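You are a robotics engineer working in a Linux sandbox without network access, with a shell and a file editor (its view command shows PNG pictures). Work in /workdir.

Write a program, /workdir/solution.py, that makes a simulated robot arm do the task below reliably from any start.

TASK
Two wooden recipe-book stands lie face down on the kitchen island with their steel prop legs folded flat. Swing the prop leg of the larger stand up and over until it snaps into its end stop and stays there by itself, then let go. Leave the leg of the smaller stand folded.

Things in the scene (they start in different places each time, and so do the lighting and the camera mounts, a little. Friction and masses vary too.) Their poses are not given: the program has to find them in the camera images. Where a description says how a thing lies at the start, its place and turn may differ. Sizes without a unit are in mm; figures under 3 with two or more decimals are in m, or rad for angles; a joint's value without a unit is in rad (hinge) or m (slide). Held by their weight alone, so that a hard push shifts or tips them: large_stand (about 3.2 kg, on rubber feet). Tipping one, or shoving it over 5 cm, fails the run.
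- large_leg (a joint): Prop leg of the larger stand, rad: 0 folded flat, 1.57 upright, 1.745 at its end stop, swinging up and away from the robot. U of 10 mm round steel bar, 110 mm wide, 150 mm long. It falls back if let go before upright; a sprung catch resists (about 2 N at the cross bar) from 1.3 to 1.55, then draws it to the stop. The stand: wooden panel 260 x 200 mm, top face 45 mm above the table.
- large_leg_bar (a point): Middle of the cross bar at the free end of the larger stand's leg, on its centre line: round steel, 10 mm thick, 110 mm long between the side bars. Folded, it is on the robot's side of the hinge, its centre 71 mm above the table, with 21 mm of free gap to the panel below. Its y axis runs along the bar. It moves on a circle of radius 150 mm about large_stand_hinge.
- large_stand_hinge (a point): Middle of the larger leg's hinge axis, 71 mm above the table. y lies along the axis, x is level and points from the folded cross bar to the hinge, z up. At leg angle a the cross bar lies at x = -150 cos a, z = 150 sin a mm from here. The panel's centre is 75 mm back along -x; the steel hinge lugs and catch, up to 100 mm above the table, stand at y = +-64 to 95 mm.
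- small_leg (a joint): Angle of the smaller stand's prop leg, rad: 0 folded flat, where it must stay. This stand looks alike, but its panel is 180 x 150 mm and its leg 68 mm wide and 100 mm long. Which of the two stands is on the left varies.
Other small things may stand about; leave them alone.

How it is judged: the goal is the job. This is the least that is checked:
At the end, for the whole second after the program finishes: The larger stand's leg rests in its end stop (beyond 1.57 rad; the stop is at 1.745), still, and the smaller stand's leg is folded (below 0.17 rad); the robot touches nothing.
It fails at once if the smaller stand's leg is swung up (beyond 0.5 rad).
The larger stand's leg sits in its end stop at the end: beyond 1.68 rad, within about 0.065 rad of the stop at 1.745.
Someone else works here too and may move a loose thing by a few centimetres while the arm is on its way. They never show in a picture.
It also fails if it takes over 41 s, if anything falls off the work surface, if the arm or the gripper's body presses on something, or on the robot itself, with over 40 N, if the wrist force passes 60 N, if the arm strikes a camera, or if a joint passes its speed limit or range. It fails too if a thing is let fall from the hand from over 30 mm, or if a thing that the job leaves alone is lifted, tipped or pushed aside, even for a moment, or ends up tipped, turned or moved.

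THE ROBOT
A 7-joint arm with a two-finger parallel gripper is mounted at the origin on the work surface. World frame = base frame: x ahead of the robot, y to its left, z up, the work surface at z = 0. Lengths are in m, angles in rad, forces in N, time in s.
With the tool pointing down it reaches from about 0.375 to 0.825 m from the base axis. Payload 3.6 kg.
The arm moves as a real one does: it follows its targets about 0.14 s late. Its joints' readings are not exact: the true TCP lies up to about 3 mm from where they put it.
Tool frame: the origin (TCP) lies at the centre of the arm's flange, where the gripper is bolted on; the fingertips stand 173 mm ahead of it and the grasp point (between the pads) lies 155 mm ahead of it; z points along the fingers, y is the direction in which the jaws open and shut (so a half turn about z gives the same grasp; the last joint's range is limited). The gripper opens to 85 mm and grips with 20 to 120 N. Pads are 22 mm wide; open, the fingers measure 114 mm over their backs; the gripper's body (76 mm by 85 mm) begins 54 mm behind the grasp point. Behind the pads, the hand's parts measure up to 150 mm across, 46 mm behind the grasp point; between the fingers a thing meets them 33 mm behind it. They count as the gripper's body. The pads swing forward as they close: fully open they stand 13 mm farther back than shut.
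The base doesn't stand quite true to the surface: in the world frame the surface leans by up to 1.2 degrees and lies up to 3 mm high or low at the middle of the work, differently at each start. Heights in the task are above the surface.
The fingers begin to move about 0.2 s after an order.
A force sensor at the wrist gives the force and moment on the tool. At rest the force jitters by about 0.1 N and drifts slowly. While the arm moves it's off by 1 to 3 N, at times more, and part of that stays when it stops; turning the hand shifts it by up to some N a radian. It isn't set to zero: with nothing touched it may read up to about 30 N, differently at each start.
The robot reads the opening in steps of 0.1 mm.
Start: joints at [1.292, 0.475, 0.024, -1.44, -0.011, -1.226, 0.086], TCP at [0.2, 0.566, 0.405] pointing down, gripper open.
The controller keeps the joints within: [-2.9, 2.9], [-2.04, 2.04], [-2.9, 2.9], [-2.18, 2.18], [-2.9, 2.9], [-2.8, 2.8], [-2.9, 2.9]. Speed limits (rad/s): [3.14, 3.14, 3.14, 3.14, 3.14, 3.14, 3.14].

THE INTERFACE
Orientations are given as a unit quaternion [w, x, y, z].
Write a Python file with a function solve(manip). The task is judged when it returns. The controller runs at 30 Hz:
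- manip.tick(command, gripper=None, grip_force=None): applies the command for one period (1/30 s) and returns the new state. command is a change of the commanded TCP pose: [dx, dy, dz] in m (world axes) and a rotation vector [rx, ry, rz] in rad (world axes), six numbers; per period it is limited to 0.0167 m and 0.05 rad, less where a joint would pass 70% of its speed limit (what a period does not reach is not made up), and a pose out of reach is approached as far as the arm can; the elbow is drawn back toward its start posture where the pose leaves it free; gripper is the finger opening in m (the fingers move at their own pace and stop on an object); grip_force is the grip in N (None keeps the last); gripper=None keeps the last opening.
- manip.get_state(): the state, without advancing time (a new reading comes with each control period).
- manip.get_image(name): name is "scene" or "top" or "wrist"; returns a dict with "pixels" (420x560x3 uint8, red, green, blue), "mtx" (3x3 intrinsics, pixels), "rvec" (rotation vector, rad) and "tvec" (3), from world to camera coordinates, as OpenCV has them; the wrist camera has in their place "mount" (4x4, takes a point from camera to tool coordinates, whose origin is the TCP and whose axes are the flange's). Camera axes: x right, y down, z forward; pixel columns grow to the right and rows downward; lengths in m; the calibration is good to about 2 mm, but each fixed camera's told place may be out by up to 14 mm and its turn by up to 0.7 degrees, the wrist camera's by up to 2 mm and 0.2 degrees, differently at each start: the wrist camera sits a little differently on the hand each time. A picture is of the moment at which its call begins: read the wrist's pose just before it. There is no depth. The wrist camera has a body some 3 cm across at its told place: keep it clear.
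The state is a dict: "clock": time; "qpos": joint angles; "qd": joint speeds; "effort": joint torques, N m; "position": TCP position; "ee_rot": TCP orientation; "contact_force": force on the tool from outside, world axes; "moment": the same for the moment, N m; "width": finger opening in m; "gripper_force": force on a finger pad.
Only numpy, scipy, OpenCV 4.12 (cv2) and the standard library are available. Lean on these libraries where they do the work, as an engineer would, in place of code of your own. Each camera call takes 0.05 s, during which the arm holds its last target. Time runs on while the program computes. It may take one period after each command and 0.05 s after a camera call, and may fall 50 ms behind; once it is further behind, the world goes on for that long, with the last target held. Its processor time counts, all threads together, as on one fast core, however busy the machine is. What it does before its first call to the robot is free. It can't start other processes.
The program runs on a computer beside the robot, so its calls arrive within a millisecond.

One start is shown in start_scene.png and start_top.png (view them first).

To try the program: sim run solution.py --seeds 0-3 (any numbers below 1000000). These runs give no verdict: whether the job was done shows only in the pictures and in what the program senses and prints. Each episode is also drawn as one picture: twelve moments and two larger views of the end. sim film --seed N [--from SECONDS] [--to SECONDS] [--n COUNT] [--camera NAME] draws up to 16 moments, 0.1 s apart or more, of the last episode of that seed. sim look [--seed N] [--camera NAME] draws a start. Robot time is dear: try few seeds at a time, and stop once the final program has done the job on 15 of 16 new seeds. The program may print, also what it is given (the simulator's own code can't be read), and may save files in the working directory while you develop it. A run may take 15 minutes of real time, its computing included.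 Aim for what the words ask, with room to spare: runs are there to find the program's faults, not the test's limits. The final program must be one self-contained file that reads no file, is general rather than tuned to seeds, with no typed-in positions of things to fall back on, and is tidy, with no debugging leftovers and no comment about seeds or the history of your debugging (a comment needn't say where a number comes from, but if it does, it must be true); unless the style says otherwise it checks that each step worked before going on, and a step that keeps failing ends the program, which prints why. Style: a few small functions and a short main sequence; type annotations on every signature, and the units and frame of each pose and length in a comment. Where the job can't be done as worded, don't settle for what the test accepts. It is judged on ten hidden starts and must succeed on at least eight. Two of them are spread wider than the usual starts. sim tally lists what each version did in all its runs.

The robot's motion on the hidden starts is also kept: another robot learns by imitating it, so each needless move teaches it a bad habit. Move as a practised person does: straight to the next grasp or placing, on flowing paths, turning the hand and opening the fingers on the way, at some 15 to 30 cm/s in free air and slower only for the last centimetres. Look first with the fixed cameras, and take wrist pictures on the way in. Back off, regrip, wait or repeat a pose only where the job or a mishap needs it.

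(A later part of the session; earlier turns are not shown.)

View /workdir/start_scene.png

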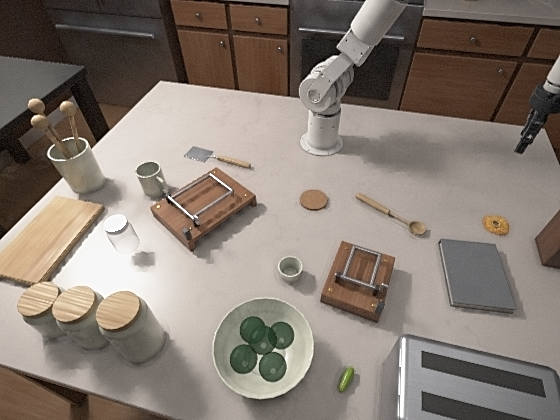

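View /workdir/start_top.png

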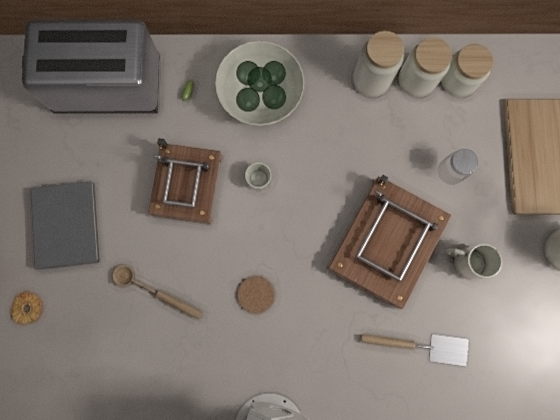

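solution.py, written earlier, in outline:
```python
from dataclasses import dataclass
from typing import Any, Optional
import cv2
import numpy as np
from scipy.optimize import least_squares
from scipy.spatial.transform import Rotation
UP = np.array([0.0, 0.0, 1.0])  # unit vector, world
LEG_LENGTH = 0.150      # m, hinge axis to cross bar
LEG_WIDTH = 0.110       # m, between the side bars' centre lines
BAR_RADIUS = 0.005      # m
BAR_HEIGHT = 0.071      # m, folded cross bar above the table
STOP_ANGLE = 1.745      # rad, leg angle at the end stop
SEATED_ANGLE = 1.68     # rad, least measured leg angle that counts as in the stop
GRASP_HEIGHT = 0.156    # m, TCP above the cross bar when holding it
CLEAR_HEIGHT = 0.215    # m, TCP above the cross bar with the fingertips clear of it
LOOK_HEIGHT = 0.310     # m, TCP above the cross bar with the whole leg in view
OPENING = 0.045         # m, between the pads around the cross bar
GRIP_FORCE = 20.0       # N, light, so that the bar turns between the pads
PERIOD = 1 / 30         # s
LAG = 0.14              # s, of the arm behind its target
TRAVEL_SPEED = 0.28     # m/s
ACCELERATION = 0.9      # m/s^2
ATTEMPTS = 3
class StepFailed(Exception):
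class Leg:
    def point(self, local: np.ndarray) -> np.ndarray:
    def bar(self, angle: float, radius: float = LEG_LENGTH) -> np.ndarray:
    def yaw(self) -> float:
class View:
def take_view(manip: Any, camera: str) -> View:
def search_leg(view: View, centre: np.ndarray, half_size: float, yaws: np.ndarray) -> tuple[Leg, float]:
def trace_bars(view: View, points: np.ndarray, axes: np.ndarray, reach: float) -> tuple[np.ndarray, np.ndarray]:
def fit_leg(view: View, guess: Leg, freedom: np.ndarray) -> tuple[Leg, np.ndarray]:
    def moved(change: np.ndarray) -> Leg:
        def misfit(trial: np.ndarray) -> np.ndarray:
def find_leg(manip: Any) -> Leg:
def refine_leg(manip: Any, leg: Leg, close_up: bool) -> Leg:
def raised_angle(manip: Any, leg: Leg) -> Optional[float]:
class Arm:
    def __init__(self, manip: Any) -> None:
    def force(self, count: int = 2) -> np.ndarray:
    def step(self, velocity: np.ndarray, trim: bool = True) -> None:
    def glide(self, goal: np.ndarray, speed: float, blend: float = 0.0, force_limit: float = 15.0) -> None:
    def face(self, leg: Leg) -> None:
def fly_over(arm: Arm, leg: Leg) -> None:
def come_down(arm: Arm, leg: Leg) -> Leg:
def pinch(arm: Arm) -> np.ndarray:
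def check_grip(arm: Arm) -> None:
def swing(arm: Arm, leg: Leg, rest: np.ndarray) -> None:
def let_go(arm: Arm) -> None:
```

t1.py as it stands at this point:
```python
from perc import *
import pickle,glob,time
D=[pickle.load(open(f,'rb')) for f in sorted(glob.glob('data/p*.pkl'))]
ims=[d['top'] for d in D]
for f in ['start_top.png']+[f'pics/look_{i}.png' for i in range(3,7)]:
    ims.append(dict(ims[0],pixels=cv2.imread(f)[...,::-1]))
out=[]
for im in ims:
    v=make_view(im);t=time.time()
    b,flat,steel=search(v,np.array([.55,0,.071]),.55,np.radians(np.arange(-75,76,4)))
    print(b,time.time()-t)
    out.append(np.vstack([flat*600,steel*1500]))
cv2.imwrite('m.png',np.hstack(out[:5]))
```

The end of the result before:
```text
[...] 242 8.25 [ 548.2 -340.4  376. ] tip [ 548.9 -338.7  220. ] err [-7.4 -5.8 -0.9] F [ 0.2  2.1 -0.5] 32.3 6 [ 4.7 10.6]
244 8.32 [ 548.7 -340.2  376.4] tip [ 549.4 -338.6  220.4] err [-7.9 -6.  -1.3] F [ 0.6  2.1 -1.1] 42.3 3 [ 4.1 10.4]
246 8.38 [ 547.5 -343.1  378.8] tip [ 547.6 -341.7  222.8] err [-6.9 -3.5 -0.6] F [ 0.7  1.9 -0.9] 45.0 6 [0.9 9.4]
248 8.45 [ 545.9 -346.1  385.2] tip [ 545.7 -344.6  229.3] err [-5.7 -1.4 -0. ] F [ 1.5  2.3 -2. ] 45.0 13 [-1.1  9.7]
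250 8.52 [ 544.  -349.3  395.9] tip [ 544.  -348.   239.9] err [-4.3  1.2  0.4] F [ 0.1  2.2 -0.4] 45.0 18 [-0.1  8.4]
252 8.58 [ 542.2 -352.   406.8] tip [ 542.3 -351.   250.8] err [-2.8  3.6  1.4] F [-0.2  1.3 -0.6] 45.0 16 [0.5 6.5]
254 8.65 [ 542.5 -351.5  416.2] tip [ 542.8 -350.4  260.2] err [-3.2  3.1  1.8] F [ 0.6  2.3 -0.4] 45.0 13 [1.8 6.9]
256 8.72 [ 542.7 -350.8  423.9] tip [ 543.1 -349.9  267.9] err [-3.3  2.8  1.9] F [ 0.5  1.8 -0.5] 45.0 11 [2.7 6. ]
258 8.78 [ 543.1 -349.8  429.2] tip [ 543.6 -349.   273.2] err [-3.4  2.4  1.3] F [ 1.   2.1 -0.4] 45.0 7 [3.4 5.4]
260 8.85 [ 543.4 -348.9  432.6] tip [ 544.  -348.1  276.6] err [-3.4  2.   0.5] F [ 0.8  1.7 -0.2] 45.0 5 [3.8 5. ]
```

```bash
cd /workdir; cat > t5.py <<'E'
import pickle,glob,numpy as np,itertools
from scipy.spatial.transform import Rotation as Ro
from scipy.optimize import least_squares
np.set_printoptions(precision=3,suppress=True,linewidth=170)
S=[l[2] for f in glob.glob('data/r*.pkl') for l in pickle.load(open(f,'rb'))[0]]
Q=np.array([s['qpos'] for s in S]);P=np.array([s['position'] for s in S]);R=Ro.from_quat([s['ee_rot'] for s in S],scalar_first=True)
print(Q.min(0),Q.max(0))
def frames(Q,sg):
    r=Ro.identity(len(Q));out=[]
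    for j in range(7):
        r=r*Ro.from_rotvec(np.outer(Q[:,j]*sg[j],[0,0,1] if j%2==0 else [0,1,0]));out.append(r)
    return out
best=min(((frames(Q,sg)[-1].inv()*R*(frames(Q[:1],sg)[-1].inv()*R[0]).inv()).magnitude().std(),sg) for sg in itertools.product([1,-1],repeat=7))
print(best);sg=best[1];F=frames(Q,sg);R0=(F[-1].inv()*R).mean();print(R0.as_matrix())
def A(Q):
    F=frames(Q,sg);return np.concatenate([F[j].as_matrix()[:,:,[0,2]] for j in (0,2,4,6)],2)
x=np.linalg.lstsq(A(Q).reshape(-1,8),P.ravel(),rcond=None)[0];print(x,np.abs(A(Q)@x-P).max())
lim=np.array([2.9,2.04,2.9,2.18,2.9,2.8,2.9])
for z in (.22,.3,.38,.44):
    ok=[]
    for r in np.arange(.25,.95,.01):
        f=lambda u:(lambda q:np.r_[(A(q)@x)[0]-[r,0,z],(frames(q,sg)[-1]*R0).apply([0,0,1])[0]-[0,0,-1]])(np.array([[0,u[0],0,u[1],0,u[2],0]]))
        s=least_squares(f,Q[0,1::2],bounds=(-lim[1::2],lim[1::2]))
        if s.cost<1e-6: ok.append(r)
    print(z,min(ok),max(ok))
E
python3 t5.py
```

```bash
cd /workdir; for s in $(seq 10 39); do sim look --seed $s --camera top; done | awk '{print $2}' > looks.txt; cat > t6.py <<'E'
from solution import *
import pickle,glob
im=pickle.load(open(sorted(glob.glob('data/p*.pkl'))[0],'rb'))['top']
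class M:
    def get_state(s):return None
    def get_image(s,n):return s.im
m=M();I=[]
for k,f in enumerate(open('looks.txt').read().split()):
    p=cv2.imread(f);m.im=dict(im,pixels=p[...,::-1]);v=take_view(m,'top')
    l,sc=search_leg(v,np.array([.5,0,.071]),.6,np.radians(np.arange(-88,89,4)))
    print(k+10,round(sc,2),l.origin.round(2),round(np.degrees(l.yaw)),np.hypot(*l.origin[:2]).round(2),np.hypot(*l.bar(1.745)[:2]).round(2))
    u=cv2.perspectiveTransform(l.origin[None,None],v.projection)[0,0];cv2.circle(p,tuple(u.astype(int)),7,(0,255,0),-1)
    I.append(cv2.resize(p,(336,252),interpolation=cv2.INTER_AREA))
cv2.imwrite('m.png',np.vstack([np.hstack(I[i:i+5]) for i in range(0,30,5)]))
E
python3 t6.py
```

View /workdir/m.png

```text
[-0.497  0.102 -0.48  -2.015 -0.015 -1.351 -2.139] [ 1.296  0.596  0.033 -1.234  0.222 -0.701  0.087]
(np.float64(1.3261264322540885e-16), (1, 1, 1, -1, 1, -1, 1))
[[-1. -0. -0.]
 [ 0. -1.  0.]
 [-0. -0.  1.]]
[-0.081  0.265  0.029  0.529  0.06   0.466  0.025  0.098] 0.05270785740776748
0.22 0.33000000000000007 0.8900000000000006
0.3 0.31000000000000005 0.8800000000000006
0.38 0.27 0.8700000000000006
0.44 0.25 0.8500000000000005
```

```text
10 0.62 [0.46 0.18 0.07] -8 0.49 0.65
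11 0.77 [0.34 0.28 0.07] -4 0.45 0.59
12 0.66 [ 0.43 -0.3   0.07] -8 0.52 0.68
13 0.56 [ 0.42 -0.3   0.07] 0 0.52 0.67
14 0.64 [ 0.46 -0.15  0.07] 0 0.48 0.65
15 0.57 [0.45 0.21 0.07] -32 0.49 0.61
16 0.63 [ 0.51 -0.26  0.07] -24 0.58 0.75
17 0.48 [0.5  0.12 0.07] -4 0.52 0.69
18 0.63 [ 0.44 -0.24  0.07] -12 0.5 0.68
19 0.52 [ 0.5  -0.21  0.07] 4 0.54 0.71
20 0.51 [ 0.42 -0.21  0.07] -12 0.47 0.64
21 0.45 [0.49 0.24 0.07] -28 0.55 0.67
22 0.49 [ 0.54 -0.21  0.07] -12 0.58 0.75
23 0.69 [0.54 0.31 0.07] -8 0.62 0.77
24 0.58 [ 0.4  -0.27  0.07] -28 0.49 0.66
25 0.55 [0.41 0.2  0.07] -16 0.46 0.6
26 0.59 [0.51 0.18 0.07] -4 0.54 0.7
27 0.66 [ 0.42 -0.2   0.07] -20 0.47 0.64
28 0.7 [0.39 0.21 0.07] -32 0.44 0.55
29 0.77 [0.45 0.31 0.07] -8 0.55 0.69
30 0.66 [0.37 0.24 0.07] 36 0.44 0.62
31 0.61 [ 0.52 -0.2   0.07] 8 0.56 0.72
32 0.56 [ 0.45 -0.14  0.07] -16 0.48 0.65
33 0.47 [ 0.56 -0.21  0.07] 12 0.59 0.75
34 0.54 [0.42 0.24 0.07] -8 0.49 0.64
35 0.41 [ 0.5  -0.21  0.07] 24 0.54 0.68
36 0.6 [0.48 0.32 0.07] 8 0.58 0.74
37 0.64 [ 0.48 -0.2   0.07] 16 0.52 0.67
38 0.57 [0.58 0.13 0.07] 24 0.59 0.77
39 0.71 [ 0.49 -0.08  0.07] 4 0.5 0.67
```

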